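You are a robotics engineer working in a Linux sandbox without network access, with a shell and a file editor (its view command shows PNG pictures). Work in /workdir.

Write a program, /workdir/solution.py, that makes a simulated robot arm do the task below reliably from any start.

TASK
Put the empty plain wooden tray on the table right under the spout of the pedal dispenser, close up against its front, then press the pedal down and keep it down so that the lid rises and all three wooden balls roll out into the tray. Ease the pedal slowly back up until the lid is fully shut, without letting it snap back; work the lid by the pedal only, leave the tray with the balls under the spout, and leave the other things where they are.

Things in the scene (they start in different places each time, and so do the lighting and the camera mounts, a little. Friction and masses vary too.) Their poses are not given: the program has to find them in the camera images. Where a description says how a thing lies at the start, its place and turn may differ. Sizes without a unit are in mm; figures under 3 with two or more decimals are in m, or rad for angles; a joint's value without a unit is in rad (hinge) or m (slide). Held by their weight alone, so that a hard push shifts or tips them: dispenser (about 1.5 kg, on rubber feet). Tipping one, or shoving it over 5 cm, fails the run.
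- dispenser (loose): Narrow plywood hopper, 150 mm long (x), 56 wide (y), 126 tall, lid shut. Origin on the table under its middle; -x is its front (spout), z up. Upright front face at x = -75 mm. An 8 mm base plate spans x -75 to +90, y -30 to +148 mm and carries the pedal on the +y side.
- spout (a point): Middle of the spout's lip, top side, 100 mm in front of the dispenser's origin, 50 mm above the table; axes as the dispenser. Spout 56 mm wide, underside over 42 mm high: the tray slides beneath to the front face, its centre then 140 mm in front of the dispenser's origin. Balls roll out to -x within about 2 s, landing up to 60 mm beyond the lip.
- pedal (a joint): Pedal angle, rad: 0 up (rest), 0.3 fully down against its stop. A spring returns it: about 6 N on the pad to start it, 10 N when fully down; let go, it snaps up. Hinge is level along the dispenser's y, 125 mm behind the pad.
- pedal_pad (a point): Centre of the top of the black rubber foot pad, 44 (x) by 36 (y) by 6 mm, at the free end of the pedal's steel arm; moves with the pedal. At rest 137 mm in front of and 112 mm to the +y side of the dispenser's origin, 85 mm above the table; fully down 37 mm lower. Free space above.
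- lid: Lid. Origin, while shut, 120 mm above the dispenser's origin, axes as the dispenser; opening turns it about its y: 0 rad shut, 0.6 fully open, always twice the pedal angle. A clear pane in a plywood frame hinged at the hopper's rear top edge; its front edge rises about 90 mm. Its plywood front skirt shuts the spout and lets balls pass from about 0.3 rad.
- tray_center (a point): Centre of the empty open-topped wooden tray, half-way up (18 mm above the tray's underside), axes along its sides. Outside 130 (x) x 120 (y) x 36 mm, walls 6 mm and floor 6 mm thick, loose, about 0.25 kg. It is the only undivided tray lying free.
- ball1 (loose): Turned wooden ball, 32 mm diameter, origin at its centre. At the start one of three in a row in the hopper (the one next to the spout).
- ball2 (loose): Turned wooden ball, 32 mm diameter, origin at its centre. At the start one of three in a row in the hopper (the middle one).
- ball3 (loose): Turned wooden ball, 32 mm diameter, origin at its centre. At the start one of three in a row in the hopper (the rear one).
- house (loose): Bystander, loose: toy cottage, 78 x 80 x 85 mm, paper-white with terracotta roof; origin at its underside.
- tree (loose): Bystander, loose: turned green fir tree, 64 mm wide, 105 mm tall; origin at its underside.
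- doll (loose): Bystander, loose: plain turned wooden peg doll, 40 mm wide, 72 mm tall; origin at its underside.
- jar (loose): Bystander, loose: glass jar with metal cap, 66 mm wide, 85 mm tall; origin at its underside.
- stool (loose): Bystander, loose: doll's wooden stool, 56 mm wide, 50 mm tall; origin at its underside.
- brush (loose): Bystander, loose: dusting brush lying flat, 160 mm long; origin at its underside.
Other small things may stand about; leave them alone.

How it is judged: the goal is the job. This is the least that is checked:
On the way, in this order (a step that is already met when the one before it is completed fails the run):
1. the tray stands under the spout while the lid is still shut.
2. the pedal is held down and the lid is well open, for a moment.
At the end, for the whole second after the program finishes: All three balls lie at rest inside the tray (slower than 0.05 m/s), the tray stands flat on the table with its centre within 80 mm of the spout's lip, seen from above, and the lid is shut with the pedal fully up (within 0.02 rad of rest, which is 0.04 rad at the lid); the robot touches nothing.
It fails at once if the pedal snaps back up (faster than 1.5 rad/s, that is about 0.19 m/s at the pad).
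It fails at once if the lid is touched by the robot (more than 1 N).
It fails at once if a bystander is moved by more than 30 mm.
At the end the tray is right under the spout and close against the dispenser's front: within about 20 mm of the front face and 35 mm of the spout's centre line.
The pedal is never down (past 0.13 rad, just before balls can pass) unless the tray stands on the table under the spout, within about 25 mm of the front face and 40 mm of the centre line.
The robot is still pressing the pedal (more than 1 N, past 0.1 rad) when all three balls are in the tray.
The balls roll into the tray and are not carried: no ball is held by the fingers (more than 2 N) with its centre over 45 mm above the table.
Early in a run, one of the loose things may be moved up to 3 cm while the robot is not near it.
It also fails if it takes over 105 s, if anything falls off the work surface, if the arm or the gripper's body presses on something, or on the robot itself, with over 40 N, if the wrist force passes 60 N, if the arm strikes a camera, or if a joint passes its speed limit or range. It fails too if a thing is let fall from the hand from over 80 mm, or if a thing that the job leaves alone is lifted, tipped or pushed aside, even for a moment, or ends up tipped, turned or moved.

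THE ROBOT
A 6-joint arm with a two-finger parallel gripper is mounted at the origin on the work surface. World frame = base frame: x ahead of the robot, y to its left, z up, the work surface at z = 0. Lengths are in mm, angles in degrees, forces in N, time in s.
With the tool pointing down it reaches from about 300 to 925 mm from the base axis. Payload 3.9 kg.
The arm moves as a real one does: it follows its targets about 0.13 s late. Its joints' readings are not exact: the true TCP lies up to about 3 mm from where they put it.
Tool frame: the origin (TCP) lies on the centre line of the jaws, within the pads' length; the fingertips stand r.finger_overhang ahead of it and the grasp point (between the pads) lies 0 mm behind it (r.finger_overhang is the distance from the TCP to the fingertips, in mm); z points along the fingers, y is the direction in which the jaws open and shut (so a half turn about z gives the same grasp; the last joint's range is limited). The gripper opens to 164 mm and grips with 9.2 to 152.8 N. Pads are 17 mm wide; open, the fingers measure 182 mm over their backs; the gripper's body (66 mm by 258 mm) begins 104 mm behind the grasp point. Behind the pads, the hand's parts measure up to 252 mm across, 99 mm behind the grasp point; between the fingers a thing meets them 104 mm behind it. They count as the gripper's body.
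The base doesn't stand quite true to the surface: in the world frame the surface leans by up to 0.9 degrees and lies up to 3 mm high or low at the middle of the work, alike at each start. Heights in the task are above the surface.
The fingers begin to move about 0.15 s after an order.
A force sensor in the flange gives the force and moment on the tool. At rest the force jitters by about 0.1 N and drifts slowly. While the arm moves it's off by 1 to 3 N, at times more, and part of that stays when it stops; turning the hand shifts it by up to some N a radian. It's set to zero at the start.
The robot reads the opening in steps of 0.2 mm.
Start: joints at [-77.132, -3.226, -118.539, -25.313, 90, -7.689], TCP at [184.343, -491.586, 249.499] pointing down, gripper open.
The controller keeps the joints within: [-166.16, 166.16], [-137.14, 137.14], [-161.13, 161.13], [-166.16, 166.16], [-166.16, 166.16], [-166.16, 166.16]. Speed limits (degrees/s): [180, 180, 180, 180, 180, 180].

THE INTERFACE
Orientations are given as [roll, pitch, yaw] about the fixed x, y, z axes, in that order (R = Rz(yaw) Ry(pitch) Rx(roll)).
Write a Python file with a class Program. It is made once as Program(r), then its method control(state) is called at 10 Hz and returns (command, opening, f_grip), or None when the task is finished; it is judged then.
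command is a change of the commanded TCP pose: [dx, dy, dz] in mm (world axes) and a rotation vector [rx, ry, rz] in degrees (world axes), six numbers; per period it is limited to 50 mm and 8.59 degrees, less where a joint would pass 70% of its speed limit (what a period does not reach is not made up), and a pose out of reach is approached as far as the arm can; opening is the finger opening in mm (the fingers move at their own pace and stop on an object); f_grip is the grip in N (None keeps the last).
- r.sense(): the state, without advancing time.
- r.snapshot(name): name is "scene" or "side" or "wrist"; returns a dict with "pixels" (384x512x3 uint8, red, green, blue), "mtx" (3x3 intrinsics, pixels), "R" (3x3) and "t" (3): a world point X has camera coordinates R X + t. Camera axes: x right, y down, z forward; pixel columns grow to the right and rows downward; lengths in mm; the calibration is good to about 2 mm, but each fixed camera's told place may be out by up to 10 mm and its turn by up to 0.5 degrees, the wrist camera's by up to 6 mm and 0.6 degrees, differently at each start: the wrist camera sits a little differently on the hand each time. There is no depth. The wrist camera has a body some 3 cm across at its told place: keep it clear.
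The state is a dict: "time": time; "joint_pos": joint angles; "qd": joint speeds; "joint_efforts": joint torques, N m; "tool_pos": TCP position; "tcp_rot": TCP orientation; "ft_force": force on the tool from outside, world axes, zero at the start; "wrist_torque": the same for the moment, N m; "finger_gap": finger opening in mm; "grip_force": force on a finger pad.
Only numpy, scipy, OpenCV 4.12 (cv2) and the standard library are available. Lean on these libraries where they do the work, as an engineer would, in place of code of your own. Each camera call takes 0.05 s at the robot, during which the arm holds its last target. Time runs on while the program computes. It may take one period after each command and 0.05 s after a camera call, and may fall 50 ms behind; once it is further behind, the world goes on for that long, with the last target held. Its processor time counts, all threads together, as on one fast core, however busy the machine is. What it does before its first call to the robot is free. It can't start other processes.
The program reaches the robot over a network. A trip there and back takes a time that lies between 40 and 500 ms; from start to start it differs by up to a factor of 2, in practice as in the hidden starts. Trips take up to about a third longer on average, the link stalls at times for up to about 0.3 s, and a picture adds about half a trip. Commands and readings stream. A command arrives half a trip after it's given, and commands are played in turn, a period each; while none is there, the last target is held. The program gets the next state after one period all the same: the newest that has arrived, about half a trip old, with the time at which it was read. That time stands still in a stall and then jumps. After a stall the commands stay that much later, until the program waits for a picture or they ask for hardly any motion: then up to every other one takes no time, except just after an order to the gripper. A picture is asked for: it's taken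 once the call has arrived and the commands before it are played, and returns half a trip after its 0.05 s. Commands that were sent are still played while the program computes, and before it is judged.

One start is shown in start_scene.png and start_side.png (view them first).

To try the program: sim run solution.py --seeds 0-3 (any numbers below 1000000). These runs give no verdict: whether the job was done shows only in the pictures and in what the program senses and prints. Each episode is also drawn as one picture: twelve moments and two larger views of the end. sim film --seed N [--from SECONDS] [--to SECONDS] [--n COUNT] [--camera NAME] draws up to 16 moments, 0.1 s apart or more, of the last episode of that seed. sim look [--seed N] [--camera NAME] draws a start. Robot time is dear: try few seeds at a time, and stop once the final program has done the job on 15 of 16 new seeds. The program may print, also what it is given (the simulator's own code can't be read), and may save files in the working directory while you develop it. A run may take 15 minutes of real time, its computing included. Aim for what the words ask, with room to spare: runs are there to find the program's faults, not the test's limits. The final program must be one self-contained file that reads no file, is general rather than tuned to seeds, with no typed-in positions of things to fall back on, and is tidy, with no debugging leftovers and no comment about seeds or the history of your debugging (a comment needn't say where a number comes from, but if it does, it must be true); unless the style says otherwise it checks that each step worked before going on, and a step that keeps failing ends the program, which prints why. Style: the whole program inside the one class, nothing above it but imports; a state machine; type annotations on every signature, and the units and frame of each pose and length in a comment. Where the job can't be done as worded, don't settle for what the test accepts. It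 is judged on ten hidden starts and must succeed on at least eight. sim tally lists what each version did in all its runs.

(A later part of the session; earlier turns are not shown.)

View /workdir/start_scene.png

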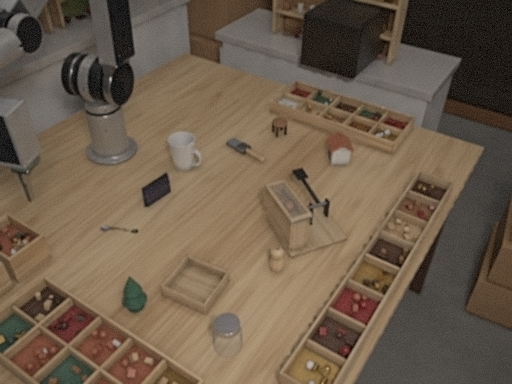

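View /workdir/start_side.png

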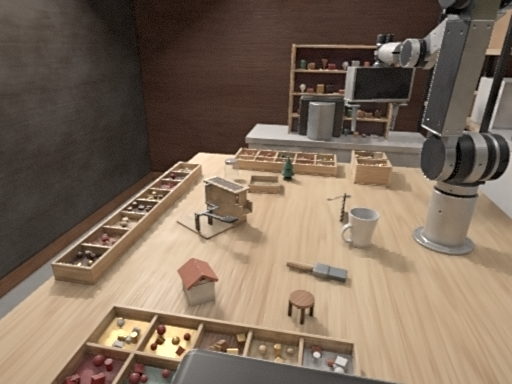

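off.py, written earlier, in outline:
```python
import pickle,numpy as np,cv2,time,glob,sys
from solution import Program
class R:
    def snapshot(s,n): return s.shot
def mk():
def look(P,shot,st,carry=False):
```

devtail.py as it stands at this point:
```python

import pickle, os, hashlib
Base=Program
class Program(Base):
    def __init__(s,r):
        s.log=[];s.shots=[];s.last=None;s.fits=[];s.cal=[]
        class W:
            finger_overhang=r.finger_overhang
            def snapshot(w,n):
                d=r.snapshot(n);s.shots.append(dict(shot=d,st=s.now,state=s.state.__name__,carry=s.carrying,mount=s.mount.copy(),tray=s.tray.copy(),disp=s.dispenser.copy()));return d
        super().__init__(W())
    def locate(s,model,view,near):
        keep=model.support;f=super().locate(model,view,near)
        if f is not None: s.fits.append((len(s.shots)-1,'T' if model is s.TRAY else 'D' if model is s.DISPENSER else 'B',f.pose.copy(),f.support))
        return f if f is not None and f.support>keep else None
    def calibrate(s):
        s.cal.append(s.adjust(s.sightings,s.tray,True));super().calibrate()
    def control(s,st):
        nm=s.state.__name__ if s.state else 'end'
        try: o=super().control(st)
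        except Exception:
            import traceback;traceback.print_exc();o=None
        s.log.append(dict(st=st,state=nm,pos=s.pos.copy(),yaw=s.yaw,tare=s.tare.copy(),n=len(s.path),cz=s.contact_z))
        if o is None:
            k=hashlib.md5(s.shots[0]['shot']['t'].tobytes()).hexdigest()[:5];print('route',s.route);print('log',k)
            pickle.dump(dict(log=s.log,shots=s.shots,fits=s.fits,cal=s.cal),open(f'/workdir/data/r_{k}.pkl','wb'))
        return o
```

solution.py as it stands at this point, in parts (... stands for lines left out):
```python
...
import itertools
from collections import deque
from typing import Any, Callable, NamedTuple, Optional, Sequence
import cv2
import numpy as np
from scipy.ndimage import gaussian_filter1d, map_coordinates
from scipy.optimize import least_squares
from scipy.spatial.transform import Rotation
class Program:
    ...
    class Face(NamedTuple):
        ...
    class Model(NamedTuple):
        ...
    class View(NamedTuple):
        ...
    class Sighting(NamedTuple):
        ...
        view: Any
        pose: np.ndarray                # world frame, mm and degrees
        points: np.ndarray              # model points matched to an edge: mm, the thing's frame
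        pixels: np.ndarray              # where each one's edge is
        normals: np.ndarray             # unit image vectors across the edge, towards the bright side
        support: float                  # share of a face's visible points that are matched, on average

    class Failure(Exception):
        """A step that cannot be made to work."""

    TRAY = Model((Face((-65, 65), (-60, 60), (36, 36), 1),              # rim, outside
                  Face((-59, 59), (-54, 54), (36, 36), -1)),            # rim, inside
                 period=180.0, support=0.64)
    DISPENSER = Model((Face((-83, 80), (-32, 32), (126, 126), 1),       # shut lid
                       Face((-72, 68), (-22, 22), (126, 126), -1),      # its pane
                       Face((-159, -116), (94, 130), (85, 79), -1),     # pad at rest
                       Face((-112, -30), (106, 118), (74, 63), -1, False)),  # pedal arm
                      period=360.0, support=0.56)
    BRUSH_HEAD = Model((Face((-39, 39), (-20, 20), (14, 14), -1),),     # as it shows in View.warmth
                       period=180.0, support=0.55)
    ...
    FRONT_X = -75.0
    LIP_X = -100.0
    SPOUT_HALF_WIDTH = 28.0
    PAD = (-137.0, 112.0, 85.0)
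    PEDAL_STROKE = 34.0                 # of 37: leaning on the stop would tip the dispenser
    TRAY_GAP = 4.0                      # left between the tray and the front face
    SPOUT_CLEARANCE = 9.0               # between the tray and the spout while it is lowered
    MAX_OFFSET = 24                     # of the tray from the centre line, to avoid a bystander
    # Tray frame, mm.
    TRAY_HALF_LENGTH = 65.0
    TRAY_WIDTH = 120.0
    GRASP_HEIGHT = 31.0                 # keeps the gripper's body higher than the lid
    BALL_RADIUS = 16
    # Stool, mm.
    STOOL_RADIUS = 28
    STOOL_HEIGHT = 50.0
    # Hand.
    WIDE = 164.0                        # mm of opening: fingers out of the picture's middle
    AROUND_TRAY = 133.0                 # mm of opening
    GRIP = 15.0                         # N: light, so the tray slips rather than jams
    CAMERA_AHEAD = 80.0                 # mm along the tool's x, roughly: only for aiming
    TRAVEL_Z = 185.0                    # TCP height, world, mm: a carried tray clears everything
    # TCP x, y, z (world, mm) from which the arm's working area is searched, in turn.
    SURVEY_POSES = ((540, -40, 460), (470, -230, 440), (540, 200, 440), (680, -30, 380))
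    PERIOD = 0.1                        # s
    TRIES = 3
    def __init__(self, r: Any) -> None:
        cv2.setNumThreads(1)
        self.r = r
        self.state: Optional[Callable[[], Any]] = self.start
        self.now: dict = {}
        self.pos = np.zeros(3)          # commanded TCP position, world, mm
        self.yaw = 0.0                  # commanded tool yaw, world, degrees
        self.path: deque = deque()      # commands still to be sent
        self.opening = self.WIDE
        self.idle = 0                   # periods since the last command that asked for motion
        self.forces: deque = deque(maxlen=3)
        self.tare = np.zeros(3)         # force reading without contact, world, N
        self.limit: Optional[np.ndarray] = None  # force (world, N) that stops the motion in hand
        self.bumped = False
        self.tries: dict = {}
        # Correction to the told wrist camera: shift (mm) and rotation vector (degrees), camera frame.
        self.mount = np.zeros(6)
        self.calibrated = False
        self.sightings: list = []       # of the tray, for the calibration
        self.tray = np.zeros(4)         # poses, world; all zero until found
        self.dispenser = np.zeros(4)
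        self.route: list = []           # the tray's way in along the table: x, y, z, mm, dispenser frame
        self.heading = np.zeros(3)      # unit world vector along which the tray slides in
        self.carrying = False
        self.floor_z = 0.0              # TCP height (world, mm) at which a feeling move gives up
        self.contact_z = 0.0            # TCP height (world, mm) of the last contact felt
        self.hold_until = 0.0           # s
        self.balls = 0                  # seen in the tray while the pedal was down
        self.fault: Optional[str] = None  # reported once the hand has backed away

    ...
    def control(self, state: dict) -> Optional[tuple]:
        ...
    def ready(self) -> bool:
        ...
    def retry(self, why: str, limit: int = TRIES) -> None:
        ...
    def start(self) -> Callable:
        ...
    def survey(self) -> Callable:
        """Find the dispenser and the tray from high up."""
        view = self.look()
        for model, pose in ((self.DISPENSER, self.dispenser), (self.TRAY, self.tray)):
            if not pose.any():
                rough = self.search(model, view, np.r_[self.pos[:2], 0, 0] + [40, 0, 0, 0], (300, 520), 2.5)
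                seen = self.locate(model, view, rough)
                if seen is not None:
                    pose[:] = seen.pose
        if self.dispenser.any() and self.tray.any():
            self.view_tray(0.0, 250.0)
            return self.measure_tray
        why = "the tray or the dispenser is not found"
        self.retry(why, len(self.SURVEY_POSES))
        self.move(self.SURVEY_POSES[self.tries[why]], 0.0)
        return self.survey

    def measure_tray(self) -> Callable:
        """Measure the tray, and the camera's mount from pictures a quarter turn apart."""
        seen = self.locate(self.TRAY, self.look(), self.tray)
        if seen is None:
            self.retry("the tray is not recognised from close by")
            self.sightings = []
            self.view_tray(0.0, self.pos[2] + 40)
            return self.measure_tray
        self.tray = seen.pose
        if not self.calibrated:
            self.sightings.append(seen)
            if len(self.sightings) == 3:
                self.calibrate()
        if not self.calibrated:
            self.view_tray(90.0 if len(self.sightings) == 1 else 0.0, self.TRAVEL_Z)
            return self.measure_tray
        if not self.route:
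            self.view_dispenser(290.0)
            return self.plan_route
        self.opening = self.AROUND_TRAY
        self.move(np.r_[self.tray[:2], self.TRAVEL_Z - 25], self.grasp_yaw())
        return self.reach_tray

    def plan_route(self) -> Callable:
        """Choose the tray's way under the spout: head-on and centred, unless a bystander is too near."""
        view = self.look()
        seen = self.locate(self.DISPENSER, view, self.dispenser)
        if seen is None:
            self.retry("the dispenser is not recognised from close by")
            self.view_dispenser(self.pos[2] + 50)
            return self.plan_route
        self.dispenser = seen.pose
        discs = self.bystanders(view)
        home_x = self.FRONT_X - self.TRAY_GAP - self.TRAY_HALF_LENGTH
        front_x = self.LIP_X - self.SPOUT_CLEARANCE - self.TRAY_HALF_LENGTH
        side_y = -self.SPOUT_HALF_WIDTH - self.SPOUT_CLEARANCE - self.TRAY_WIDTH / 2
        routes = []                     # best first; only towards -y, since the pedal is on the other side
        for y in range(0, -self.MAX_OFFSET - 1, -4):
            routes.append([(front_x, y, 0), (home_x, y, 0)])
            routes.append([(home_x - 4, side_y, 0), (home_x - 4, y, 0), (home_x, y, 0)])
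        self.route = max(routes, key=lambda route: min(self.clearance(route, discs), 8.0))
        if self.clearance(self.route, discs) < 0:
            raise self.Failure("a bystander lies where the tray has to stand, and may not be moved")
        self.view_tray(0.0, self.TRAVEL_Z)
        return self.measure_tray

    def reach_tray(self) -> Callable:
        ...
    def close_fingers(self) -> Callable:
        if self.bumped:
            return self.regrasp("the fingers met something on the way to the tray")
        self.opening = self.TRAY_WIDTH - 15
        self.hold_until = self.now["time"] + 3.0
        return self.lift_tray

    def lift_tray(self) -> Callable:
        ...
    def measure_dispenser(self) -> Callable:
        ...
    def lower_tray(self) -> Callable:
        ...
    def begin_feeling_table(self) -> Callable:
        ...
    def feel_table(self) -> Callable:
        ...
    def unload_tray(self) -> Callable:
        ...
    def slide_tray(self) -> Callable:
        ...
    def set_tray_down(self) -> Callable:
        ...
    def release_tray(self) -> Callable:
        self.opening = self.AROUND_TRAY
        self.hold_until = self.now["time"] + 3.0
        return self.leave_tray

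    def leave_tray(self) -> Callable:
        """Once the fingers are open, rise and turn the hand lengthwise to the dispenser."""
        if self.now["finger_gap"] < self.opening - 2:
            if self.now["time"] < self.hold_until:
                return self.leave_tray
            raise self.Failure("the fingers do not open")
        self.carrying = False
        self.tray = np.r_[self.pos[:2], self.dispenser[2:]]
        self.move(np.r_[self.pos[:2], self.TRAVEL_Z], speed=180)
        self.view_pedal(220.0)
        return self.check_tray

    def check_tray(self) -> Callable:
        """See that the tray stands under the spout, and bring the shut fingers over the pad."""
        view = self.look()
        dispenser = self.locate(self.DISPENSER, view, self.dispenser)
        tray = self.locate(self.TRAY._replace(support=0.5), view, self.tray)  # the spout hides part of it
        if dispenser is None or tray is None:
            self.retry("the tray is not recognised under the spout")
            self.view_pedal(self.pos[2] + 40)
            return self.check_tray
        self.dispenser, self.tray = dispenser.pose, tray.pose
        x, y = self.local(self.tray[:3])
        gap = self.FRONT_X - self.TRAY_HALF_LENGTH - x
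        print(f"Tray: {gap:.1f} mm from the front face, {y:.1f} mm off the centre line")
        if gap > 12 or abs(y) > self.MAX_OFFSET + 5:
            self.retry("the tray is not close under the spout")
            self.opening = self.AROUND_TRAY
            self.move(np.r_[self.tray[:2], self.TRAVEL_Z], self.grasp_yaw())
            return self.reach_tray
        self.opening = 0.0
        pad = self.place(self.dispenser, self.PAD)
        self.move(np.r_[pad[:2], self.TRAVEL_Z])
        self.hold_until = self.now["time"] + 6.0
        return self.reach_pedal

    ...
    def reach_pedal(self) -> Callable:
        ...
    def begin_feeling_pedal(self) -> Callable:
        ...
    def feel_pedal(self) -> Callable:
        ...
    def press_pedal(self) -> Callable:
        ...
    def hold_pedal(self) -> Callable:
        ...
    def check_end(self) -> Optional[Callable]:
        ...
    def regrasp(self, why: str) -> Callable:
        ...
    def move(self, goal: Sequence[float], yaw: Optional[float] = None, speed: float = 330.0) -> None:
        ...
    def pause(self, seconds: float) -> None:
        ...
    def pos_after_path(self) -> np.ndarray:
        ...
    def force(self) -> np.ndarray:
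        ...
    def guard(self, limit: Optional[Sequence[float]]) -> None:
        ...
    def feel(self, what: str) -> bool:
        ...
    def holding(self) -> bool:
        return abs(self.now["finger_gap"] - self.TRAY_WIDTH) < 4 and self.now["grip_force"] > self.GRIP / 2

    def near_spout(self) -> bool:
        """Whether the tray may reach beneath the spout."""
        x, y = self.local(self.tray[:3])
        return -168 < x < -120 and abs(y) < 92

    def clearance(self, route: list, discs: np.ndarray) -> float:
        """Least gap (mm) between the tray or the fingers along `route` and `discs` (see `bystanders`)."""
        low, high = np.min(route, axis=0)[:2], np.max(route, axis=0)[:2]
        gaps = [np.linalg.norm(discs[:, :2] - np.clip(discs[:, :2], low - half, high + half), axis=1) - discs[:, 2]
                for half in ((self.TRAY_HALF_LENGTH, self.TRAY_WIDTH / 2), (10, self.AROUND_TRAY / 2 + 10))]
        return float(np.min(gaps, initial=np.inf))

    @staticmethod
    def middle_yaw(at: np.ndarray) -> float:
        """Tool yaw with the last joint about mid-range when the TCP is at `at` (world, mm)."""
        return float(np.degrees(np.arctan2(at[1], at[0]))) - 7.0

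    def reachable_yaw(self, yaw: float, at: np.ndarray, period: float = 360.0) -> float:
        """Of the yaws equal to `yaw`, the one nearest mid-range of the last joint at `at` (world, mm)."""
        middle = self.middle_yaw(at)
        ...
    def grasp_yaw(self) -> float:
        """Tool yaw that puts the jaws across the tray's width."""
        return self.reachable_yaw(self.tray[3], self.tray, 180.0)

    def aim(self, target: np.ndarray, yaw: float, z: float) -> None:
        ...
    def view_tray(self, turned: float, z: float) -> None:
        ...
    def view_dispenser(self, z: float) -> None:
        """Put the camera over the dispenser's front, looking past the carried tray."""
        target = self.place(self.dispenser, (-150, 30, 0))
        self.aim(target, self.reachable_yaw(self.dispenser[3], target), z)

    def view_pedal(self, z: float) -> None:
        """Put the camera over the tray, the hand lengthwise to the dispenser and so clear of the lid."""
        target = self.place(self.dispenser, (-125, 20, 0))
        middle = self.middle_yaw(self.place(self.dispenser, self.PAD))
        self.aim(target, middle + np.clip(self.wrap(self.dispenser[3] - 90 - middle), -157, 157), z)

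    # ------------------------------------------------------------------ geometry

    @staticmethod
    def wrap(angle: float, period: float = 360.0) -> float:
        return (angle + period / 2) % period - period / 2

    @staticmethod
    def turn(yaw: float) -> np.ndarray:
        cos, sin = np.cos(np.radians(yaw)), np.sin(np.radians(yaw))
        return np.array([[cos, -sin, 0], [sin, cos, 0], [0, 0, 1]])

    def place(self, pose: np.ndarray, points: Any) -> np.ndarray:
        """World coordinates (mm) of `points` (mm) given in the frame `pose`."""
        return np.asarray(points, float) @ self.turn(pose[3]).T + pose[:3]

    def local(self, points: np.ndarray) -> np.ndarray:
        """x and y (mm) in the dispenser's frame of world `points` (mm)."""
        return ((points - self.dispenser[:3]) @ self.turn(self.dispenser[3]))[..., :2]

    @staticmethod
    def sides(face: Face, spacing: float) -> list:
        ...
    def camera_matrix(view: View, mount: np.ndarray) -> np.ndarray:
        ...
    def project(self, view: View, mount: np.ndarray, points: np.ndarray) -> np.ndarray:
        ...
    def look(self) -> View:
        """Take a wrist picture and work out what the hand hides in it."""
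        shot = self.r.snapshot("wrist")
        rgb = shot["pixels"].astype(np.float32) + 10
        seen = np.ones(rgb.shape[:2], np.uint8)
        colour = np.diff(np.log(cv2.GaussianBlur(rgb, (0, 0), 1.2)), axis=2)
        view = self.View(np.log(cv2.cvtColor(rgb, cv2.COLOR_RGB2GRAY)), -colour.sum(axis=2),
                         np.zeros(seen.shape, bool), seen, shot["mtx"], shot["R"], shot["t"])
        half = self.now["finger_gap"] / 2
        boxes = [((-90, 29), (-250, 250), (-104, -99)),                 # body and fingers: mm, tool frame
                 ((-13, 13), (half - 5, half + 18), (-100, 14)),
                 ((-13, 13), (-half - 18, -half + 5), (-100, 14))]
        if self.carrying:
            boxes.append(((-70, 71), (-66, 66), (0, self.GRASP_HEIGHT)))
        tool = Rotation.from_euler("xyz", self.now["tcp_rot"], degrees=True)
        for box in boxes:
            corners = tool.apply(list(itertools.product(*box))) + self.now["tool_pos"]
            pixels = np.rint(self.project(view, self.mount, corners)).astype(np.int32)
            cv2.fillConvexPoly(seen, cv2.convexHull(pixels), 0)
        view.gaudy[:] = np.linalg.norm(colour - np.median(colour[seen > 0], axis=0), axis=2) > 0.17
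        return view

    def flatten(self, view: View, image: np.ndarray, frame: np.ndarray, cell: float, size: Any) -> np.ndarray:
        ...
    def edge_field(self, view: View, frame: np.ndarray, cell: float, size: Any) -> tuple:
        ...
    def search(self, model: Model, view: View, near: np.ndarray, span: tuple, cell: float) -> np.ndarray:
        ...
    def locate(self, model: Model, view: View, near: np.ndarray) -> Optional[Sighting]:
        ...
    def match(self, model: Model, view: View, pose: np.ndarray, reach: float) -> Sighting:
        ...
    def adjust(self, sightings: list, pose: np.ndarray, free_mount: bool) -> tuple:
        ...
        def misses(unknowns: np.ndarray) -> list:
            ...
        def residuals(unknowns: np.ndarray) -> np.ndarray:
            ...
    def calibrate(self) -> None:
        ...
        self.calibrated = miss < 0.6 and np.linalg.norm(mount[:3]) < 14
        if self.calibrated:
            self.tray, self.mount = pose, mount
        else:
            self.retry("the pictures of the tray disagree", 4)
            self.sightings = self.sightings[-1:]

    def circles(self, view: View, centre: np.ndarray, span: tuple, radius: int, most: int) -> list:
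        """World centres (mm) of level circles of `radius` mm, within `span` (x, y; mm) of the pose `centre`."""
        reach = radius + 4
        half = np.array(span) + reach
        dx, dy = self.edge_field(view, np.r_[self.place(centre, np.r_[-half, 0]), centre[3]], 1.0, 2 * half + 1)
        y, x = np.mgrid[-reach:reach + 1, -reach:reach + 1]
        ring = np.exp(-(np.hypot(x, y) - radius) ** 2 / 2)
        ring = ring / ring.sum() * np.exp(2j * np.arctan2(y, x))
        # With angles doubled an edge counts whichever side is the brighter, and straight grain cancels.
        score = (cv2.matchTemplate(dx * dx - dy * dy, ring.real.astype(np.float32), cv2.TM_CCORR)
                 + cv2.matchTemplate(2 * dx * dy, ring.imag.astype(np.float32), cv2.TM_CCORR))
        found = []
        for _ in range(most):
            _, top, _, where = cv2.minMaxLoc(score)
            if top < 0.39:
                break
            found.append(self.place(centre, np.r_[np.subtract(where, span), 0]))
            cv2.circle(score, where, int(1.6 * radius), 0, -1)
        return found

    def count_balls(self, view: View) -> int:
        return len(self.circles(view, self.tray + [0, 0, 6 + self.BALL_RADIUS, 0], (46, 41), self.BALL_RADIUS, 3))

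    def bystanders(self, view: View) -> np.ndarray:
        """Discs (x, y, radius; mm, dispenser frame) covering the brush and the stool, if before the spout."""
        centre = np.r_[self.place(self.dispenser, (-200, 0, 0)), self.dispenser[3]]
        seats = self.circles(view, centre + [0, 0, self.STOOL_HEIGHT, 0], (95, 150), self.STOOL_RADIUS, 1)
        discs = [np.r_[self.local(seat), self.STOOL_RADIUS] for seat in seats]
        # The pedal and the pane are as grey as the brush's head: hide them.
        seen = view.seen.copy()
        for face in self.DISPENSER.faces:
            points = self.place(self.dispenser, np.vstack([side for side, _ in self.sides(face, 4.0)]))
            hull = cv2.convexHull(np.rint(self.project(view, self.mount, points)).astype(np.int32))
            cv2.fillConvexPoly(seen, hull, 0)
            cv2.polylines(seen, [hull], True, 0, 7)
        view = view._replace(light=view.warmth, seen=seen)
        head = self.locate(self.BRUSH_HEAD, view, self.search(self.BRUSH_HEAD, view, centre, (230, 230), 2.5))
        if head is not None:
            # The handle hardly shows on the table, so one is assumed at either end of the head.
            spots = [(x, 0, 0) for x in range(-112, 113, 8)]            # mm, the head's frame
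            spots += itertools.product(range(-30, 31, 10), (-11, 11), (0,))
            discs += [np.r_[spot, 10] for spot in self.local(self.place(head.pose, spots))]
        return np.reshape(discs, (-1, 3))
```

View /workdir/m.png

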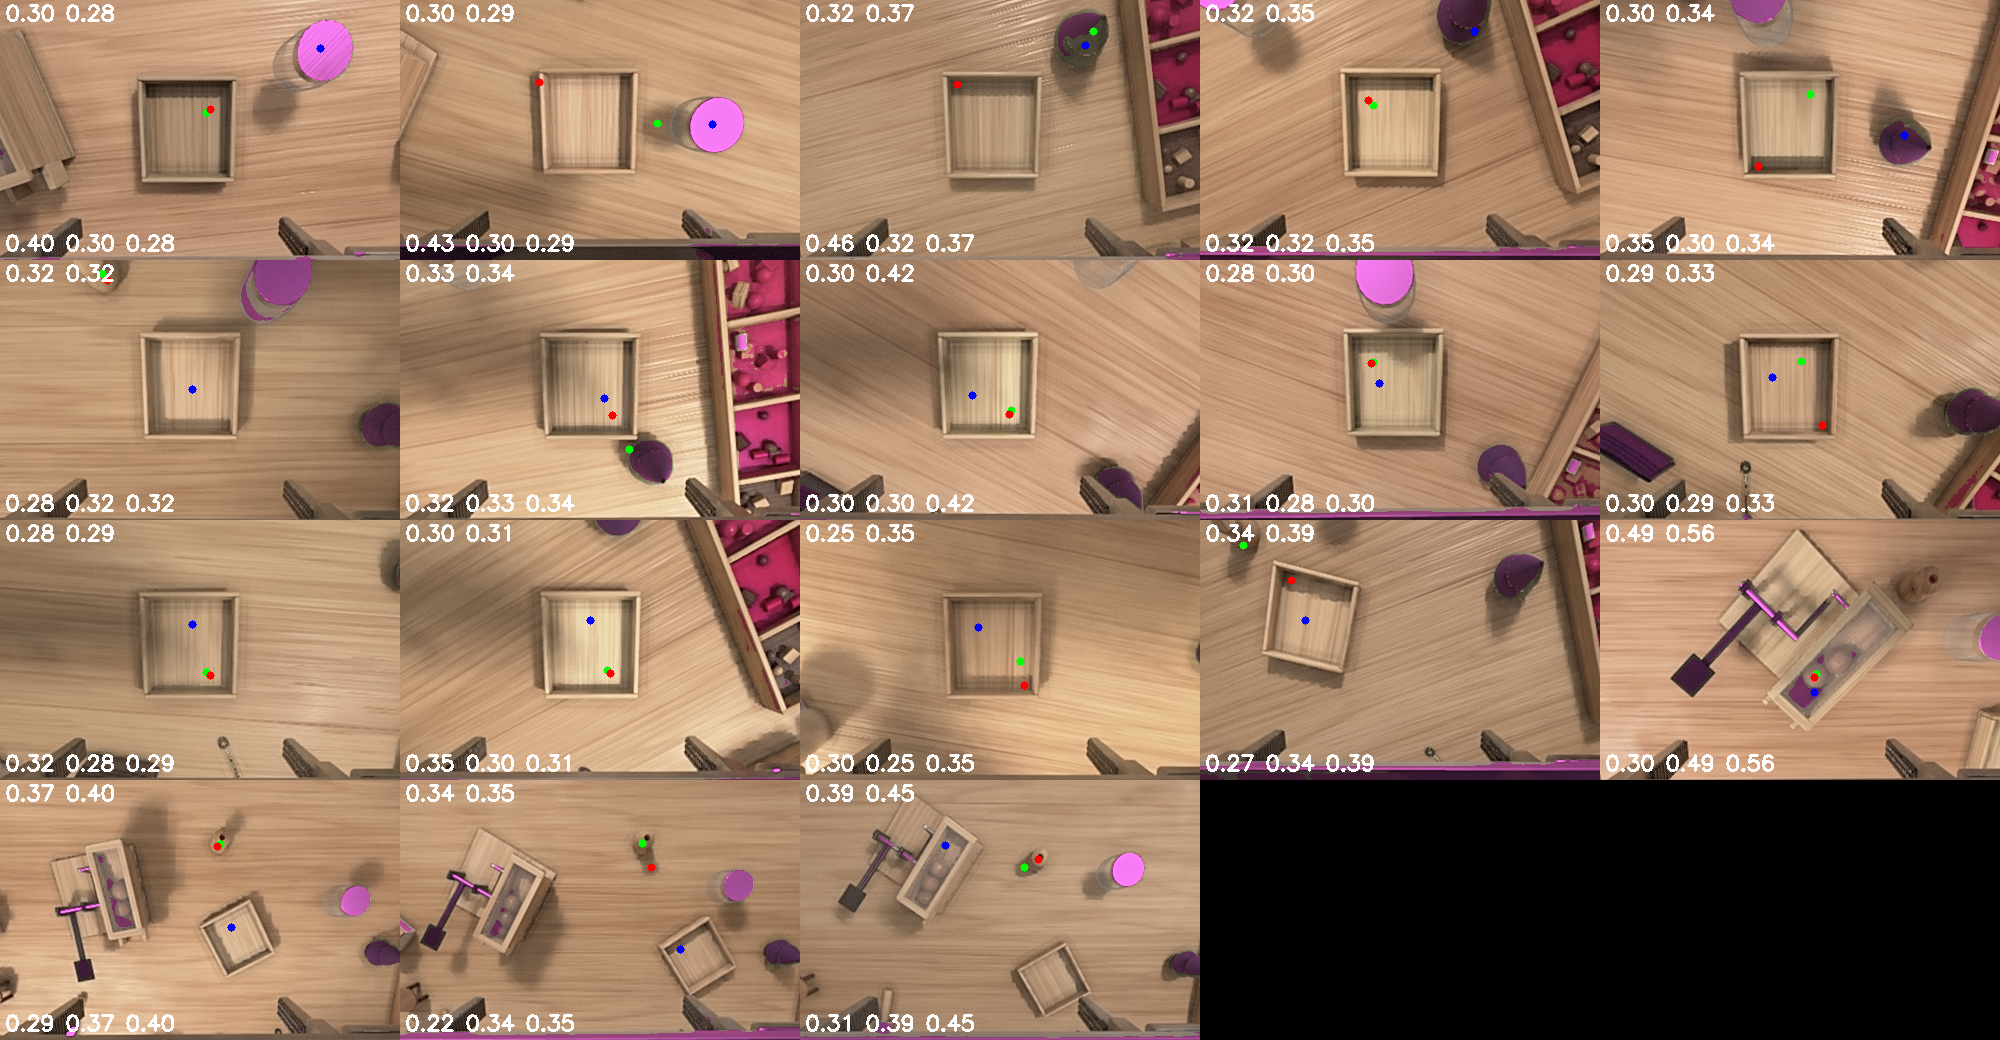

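```bash
cd /workdir; python3 - <<'E'
s=open('solution.py').read()
def rep(a,b,n=1):
    global s
    assert s.count(a)==n,(a,s.count(a))
    s=s.replace(a,b)
def between(a,b,new):
    global s
    i=s.index(a);j=s.index(b,i) if b else len(s)
    s=s[:i]+new+s[j:]
rep('''    class Failure(Exception):''','''    class Plan(NamedTuple):
        """How the tray is gripped and brought in."""
        twist: float                    # degrees from the tray's x to the tool's: 0 or 90
        length: float                   # the tray's size along the tool's x, mm
        width: float                    # its size between the jaws, mm
        route: list                     # its centre's way along the table: x, y, z, mm, dispenser frame

    class Failure(Exception):''')
rep('''    TRAY_HALF_LENGTH = 65.0
    TRAY_WIDTH = 120.0
''','''    TRAY_SIZE = (130.0, 120.0)
''')
rep("    AROUND_TRAY = 133.0                 # mm of opening\n","    SLACK = 13.0                        # mm of opening to spare around the tray\n    FINGER = 10.0                       # mm: a finger's thickness, and half its width\n")
rep("    # Stool, mm.\n    STOOL_RADIUS = 28\n    STOOL_HEIGHT = 50.0\n","    # Bystanders, mm; heights above the table.\n    STOOL_RADIUS = 28\n    STOOL_HEIGHT = 50.0\n    DOLL_RADIUS = 20\n    JAR_HEIGHT = 85.0\n")
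rep("        self.route: list = []           # the tray's way in along the table: x, y, z, mm, dispenser frame\n",
"        self.plans: list = []           # (plan, its gap to the bystanders in mm), the preferred first\n        self.plan = self.Plan(0.0, *self.TRAY_SIZE, [])\n")
rep('''        seen = self.locate(self.TRAY, self.look(), self.tray)
''','''        view = self.look()
        seen = self.locate(self.TRAY, view, self.tray)
''')
rep('''        if not self.route:
            self.view_dispenser(290.0)
            return self.plan_route
        self.opening = self.AROUND_TRAY
        self.move(np.r_[self.tray[:2], self.TRAVEL_Z - 25], self.grasp_yaw())
''','''        if not self.plans:
            self.view_dispenser(330.0)
            return self.plan_route
        self.choose_plan(self.neighbours(view))
        self.opening = self.plan.width + self.SLACK
        self.move(np.r_[self.tray[:2], self.TRAVEL_Z - 15], self.grasp_yaw())
''')
rep('"""Choose the tray\'s way under the spout: head-on and centred, unless a bystander is too near."""','"""List the ways under the spout, head-on or from the side, that touch no bystander."""')
between("        home_x = self.FRONT_X - self.TRAY_GAP","        self.view_tray(0.0, self.TRAVEL_Z)\n        return self.measure_tray\n\n    def reach_tray",'''        # Offsets only go towards -y, since the pedal is on the other side.
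        for y, twist in itertools.product(range(0, -self.MAX_OFFSET - 1, -4), (0.0, 90.0)):
            length, width = self.TRAY_SIZE[::-1] if twist else self.TRAY_SIZE
            home_x = self.FRONT_X - self.TRAY_GAP - length / 2
            front_x = self.LIP_X - self.SPOUT_CLEARANCE - length / 2
            side_y = -self.SPOUT_HALF_WIDTH - self.SPOUT_CLEARANCE - width / 2
            for route in ([(front_x, y, 0), (home_x, y, 0)],
                          [(home_x - 4, side_y, 0), (home_x - 4, y, 0), (home_x, y, 0)]):
                gap = min(self.clearance(route, (length / 2, width / 2), discs),
                          self.clearance(route, self.finger_span(width), discs))
                if gap > 0:
                    self.plans.append((self.Plan(twist, length, width, route), gap))
        if not self.plans:
            raise self.Failure("a bystander lies where the tray has to stand, and may not be moved")
''')
rep("self.TRAY_WIDTH - 15","self.plan.width - 15")
s=s.replace("self.route","self.plan.route").replace("self.AROUND_TRAY\n","self.plan.width + self.SLACK\n")
rep("self.tray = np.r_[self.pos[:2], self.dispenser[2:]]","self.tray = np.r_[self.pos[:2], self.dispenser[2], self.yaw - self.plan.twist]")
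rep("self.FRONT_X - self.TRAY_HALF_LENGTH - x","self.FRONT_X - self.plan.length / 2 - x")
rep('self.now["finger_gap"] - self.TRAY_WIDTH','self.now["finger_gap"] - self.plan.width')
rep('''        x, y = self.local(self.tray[:3])
        return -168 < x < -120 and abs(y) < 92''','''        x, y = self.local(self.dispenser, self.tray[:3])
        return -168 < x < -120 and abs(y) < 95''')
rep("self.local(self.tray[:3])","self.local(self.dispenser, self.tray[:3])")
rep("self.local(seat)","self.local(self.dispenser, seat)")
rep("self.local(self.place(head.pose, spots))","self.local(self.dispenser, self.place(head.pose, spots))")
between("    def local(","    @staticmethod\n    def sides",'''    def local(self, pose: np.ndarray, points: np.ndarray) -> np.ndarray:
        """x and y (mm) in the frame `pose` of world `points` (mm)."""
        return ((points - pose[:3]) @ self.turn(pose[3]))[..., :2]

''')
between("    def clearance(","    @staticmethod\n    def middle_yaw",'''    def finger_span(self, width: float) -> tuple:
        """Half sizes (mm, tool x and y) of the fingers when open around `width` mm."""
        return self.FINGER, (width + self.SLACK) / 2 + self.FINGER

    @staticmethod
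    def clearance(route: list, half: tuple, discs: np.ndarray) -> float:
        """Least gap between `discs` (x, y, radius) and a box of `half` sizes swept along `route`; mm, one frame."""
        nearest = np.clip(discs[:, :2], np.min(route, axis=0)[:2] - half, np.max(route, axis=0)[:2] + half)
        return float(np.min(np.linalg.norm(discs[:, :2] - nearest, axis=1) - discs[:, 2], initial=np.inf))

    def choose_plan(self, neighbours: np.ndarray) -> None:
        """Take the first plan with room enough both at the spout and among the tray's `neighbours`."""
        def room(entry: tuple) -> float:
            plan, gap = entry
            span = self.finger_span(plan.width)
            beside = self.clearance([(0, 0, 0)], span[::-1] if plan.twist else span, neighbours)
            return min(gap, 8.0) + min(beside, 10.0)

        self.plan = max(self.plans, key=room)[0]

''')
rep('''"""Tool yaw that puts the jaws across the tray's width."""
        return self.reachable_yaw(self.tray[3], self.tray, 180.0)''','''"""Tool yaw that puts the jaws on the planned pair of the tray's walls."""
        return self.reachable_yaw(self.tray[3] + self.plan.twist, self.tray, 180.0)''')
rep("(-150, 30, 0)","(-155, 30, 0)")
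rep("boxes.append(((-70, 71), (-66, 66),","boxes.append(((-70, 71), (-70, 70),")
rep('''span: tuple, radius: int, most: int) -> list:''','''span: tuple, radius: int, most: int,
                threshold: float = 0.39) -> list:''')
rep("top < 0.39","top < threshold")
between("        # The pedal and the pane are as grey","        head = self.locate(",'''        # The pedal and the pane are as grey as the brush's head.
        view = self.without(view, self.DISPENSER, self.dispenser)._replace(light=view.warmth)
''')
rep("    def bystanders(",'''    def outline(self, face: Face, pose: np.ndarray) -> np.ndarray:
        """World points (mm) around `face` of a thing at the world `pose`."""
        return self.place(pose, np.vstack([side for side, _ in self.sides(face, 4.0)]))

    def without(self, view: View, model: Model, pose: np.ndarray) -> View:
        """The view with `model`, at the world `pose`, marked as unseen."""
        seen = view.seen.copy()
        for face in model.faces:
            pixels = self.project(view, self.mount, self.outline(face, pose))
            hull = cv2.convexHull(np.rint(pixels).astype(np.int32))
            cv2.fillConvexPoly(seen, hull, 0)
            cv2.polylines(seen, [hull], True, 0, 7)
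        return view._replace(seen=seen)

    def neighbours(self, view: View) -> np.ndarray:
        """Discs (x, y, radius; mm, tray frame) on whatever may stand beside the tray. Errs towards too many."""
        view = self.without(view, self.TRAY, self.tray)
        # Anything not wooden is taken to be as high as the jar's cap, which is all that shows of the jar.
        span, cell = 130, 2.0
        frame = np.r_[self.place(self.tray, (-span, -span, self.JAR_HEIGHT)), self.tray[3]]
        gaudy = self.flatten(view, view.gaudy * view.seen, frame, cell, (span + 1, span + 1))
        spots = np.argwhere(cv2.morphologyEx(gaudy, cv2.MORPH_OPEN, np.ones((5, 5))) > 0.5)[:, ::-1] * cell - span
        lid = self.local(self.tray, self.outline(self.DISPENSER.faces[0], self.dispenser))
        dolls = self.circles(view, self.tray + [0, 0, 12, 0], (115, 115), self.DOLL_RADIUS, 2, threshold=0.27)
        return np.reshape([np.r_[spot, 1] for spot in (*spots, *lid)]
                          + [np.r_[self.local(self.tray, doll), self.DOLL_RADIUS] for doll in dolls], (-1, 3))

    def bystanders(''')
open('solution.py','w').write(s)
s=open('devtail.py').read()
s=s.replace("print('route',s.route)","print(s.plan)").replace("'T' if model is s.TRAY else","'T' if model.faces is s.TRAY.faces else")
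open('devtail.py','w').write(s)
E
grep -n "TRAY_WIDTH\|TRAY_HALF\|AROUND" solution.py; cat > nb2.py <<'E'
from off import *
P=mk()
for f in sorted(glob.glob('data/r_*')):
    L=pickle.load(open(f,'rb'))
    if 'cal' not in L: continue
    i=[i for i,s in enumerate(L['shots']) if s['state']=='measure_tray'][-1];s=L['shots'][i]
    P.mount=s['mount'];P.dispenser=s['disp'];P.tray=[x for x in L['fits'] if x[0]==i][0][2];v=look(P,s['shot'],s['st'])
    t=time.process_time();n=P.neighbours(v)
    print(f,round(P.clearance([(0,0,0)],P.finger_span(120),n)),round(P.clearance([(0,0,0)],P.finger_span(130)[::-1],n)),n[n[:,2]>5].tolist() and n[n[:,2]>5].round(),round(time.process_time()-t,2))
E
python3 nb2.py
# forced sideways grip, to exercise that branch
cat solution.py devtail.py > dev.py; (cat dev.py; echo '    def choose_plan(s,n):
        s.plans=[p for p in s.plans if p[0].twist];super().choose_plan(n)') > dev90.py; sim run dev90.py --seeds 100,25 | tee o.txt | grep -v drawn; python3 rep.py o.txt
```

View /workdir/m.png

```text
data/r_17a48.pkl 68 105 [] 0.01
data/r_189da.pkl -5 62 [[ -1. -92.  20.]] 0.01
data/r_1c709.pkl 79 62 [] 0.01
data/r_4118b.pkl 71 42 [[-106.   82.   20.]] 0.01
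data/r_4fb9c.pkl 24 24 [] 0.01
data/r_51132.pkl 74 60 [] 0.01
data/r_6e7be.pkl 47 37 [[109.  96.  20.]] 0.01
data/r_77151.pkl 303 300 [] 0.01
data/r_86d50.pkl 68 -1 [] 0.01
data/r_8ddc7.pkl 272 274 [] 0.01
data/r_a12a8.pkl 251 286 [] 0.01
data/r_f9919.pkl 99 29 [] 0.01
data/r_fa2af.pkl 166 131 [] 0.01
seed 100: ran (63.1 s, 1.46 s of it while the program computed)
  peaks (forces smoothed over 0.04 s; joint_speed as a share of its limit): {'wrist_N': 15.45, 'joint_speed': 0.47}
  printed:
    Tray: 5.1 mm from the front face, -14.3 mm off the centre line
    Done: the balls are in the tray and the lid is shut
    Plan(twist=90.0, length=120.0, width=130.0, route=[(-143.0, -102.0, 0), (-143.0, -16, 0), (-139.0, -16, 0)])
    log 51132
seed 25: ran (61.09 s, 1.77 s of it while the program computed)
  peaks (forces smoothed over 0.04 s; joint_speed as a share of its limit): {'wrist_N': 11.92, 'joint_speed': 0.47}
  printed:
    Tray: 3.3 mm from the front face, 0.8 mm off the centre line
    Done: the balls are in the tray and the lid is shut
    Plan(twist=90.0, length=120.0, width=130.0, route=[(-169.0, 0, 0), (-139.0, 0, 0)])
    log 17a48
2 run
== 51132 start@0 survey@0 measure_tray@4 plan_route@12 measure_tray@15 reach_tray@18 close_fingers@20 lift_tray@23 measure_dispenser@23 lower_tray@28 begin_feeling_table@29 feel_table@32 unload_tray@35 slide_tray@35 set_tray_down@36 release_tray@40 leave_tray@41 check_tray@41 reach_pedal@46 begin_feeling_pedal@47 feel_pedal@48 press_pedal@51 hold_pedal@51 check_end@56 end@62
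0D [659.  147.2  -1.1 347.5] 0.98 | 0T [ 590.5 -216.9   -3.3  179. ] 0.98 | 1T [ 602.8 -199.3   -2.9  179.1] 0.99 | 2T [ 606.3 -194.4   -3.8  179.1] 0.94 | 3T [ 602.7 -199.1   -3.1  179.1] 0.96 | 4D [660.1 146.5   1.4 347.4] 0.87 | 4B [350.2 234.7   0.7  10.2] 0.90 | 5T [ 606.9 -198.6   -2.1  179.1] 0.96 | 6D [659.4 146.3   0.6 347.1] 0.91 | 7D [660.5 146.1   1.9 347.5] 0.81 | 7T [520.5 162.5  -2.7 257.1] 0.87 | 9D [660.4 146.1   1.7 347.6] 0.83
cal [(array([ 606.85, -198.57,   -2.46,  179.18]), array([0.25, 4.19, 1.99, 0.06, 0.04, 0.1 ]), np.float64(0.2420708682722644))]
F(xy,z) {'close_fingers': (0.7, 1.1), 'begin_feeling_table': (0.9, 1.4), 'slide_tray': (5.2, 18.1), 'set_tray_down': (1.0, 0.1), 'release_tray': (1.1, 1.8), 'hold_pedal': (7.4, 9.3)}
table felt -1.8 pad felt 0.9 stroke 33.0
check_tray [0.26, 0.21, 0.21] hold_pedal [0.45, 0.43, 0.39] 
== 17a48 start@0 survey@0 measure_tray@4 plan_route@12 measure_tray@14 reach_tray@17 close_fingers@19 lift_tray@22 measure_dispenser@22 lower_tray@27 begin_feeling_table@28 feel_table@31 unload_tray@34 slide_tray@34 set_tray_down@35 release_tray@37 leave_tray@38 check_tray@39 reach_pedal@43 begin_feeling_pedal@44 feel_pedal@46 press_pedal@49 hold_pedal@49 check_end@54 end@60
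0D [655.8  78.    1.   11.8] 0.88 | 0T [ 593.  -109.9   -4.8  174. ] 0.97 | 1T [ 608.6 -124.5   -2.8  174. ] 0.89 | 2T [ 615.2 -129.    -2.9  173.9] 0.84 | 3T [ 608.  -125.1   -3.5  174. ] 0.93 | 4D [656.7  69.6   2.   11.4] 0.81 | 4B [363.7 260.3  -0.  160.4] 0.83 | 5T [ 609.7 -130.7   -2.6  173.8] 0.96 | 6D [656.7  69.7   2.3  11.5] 0.81 | 7D [656.9  70.1   2.6  11.7] 0.73 | 7T [521.3  42.8  -1.9 281.3] 0.83 | 9D [657.2  70.2   2.4  11.6] 0.70
cal [(array([ 609.68, -130.63,   -2.29,  173.72]), array([-2.56,  2.87,  1.72,  0.16, -0.36, -0.32]), np.float64(0.1952332271097585))]
F(xy,z) {'close_fingers': (1.0, 1.8), 'begin_feeling_table': (0.9, 0.9), 'slide_tray': (4.1, 14.5), 'set_tray_down': (1.1, 0.1), 'release_tray': (0.7, 0.2), 'hold_pedal': (7.4, 10.1)}
table felt -2.1 pad felt -0.3 stroke 33.3
check_tray [0.29, 0.23, 0.23] hold_pedal [0.66, 0.56, 0.5]
```

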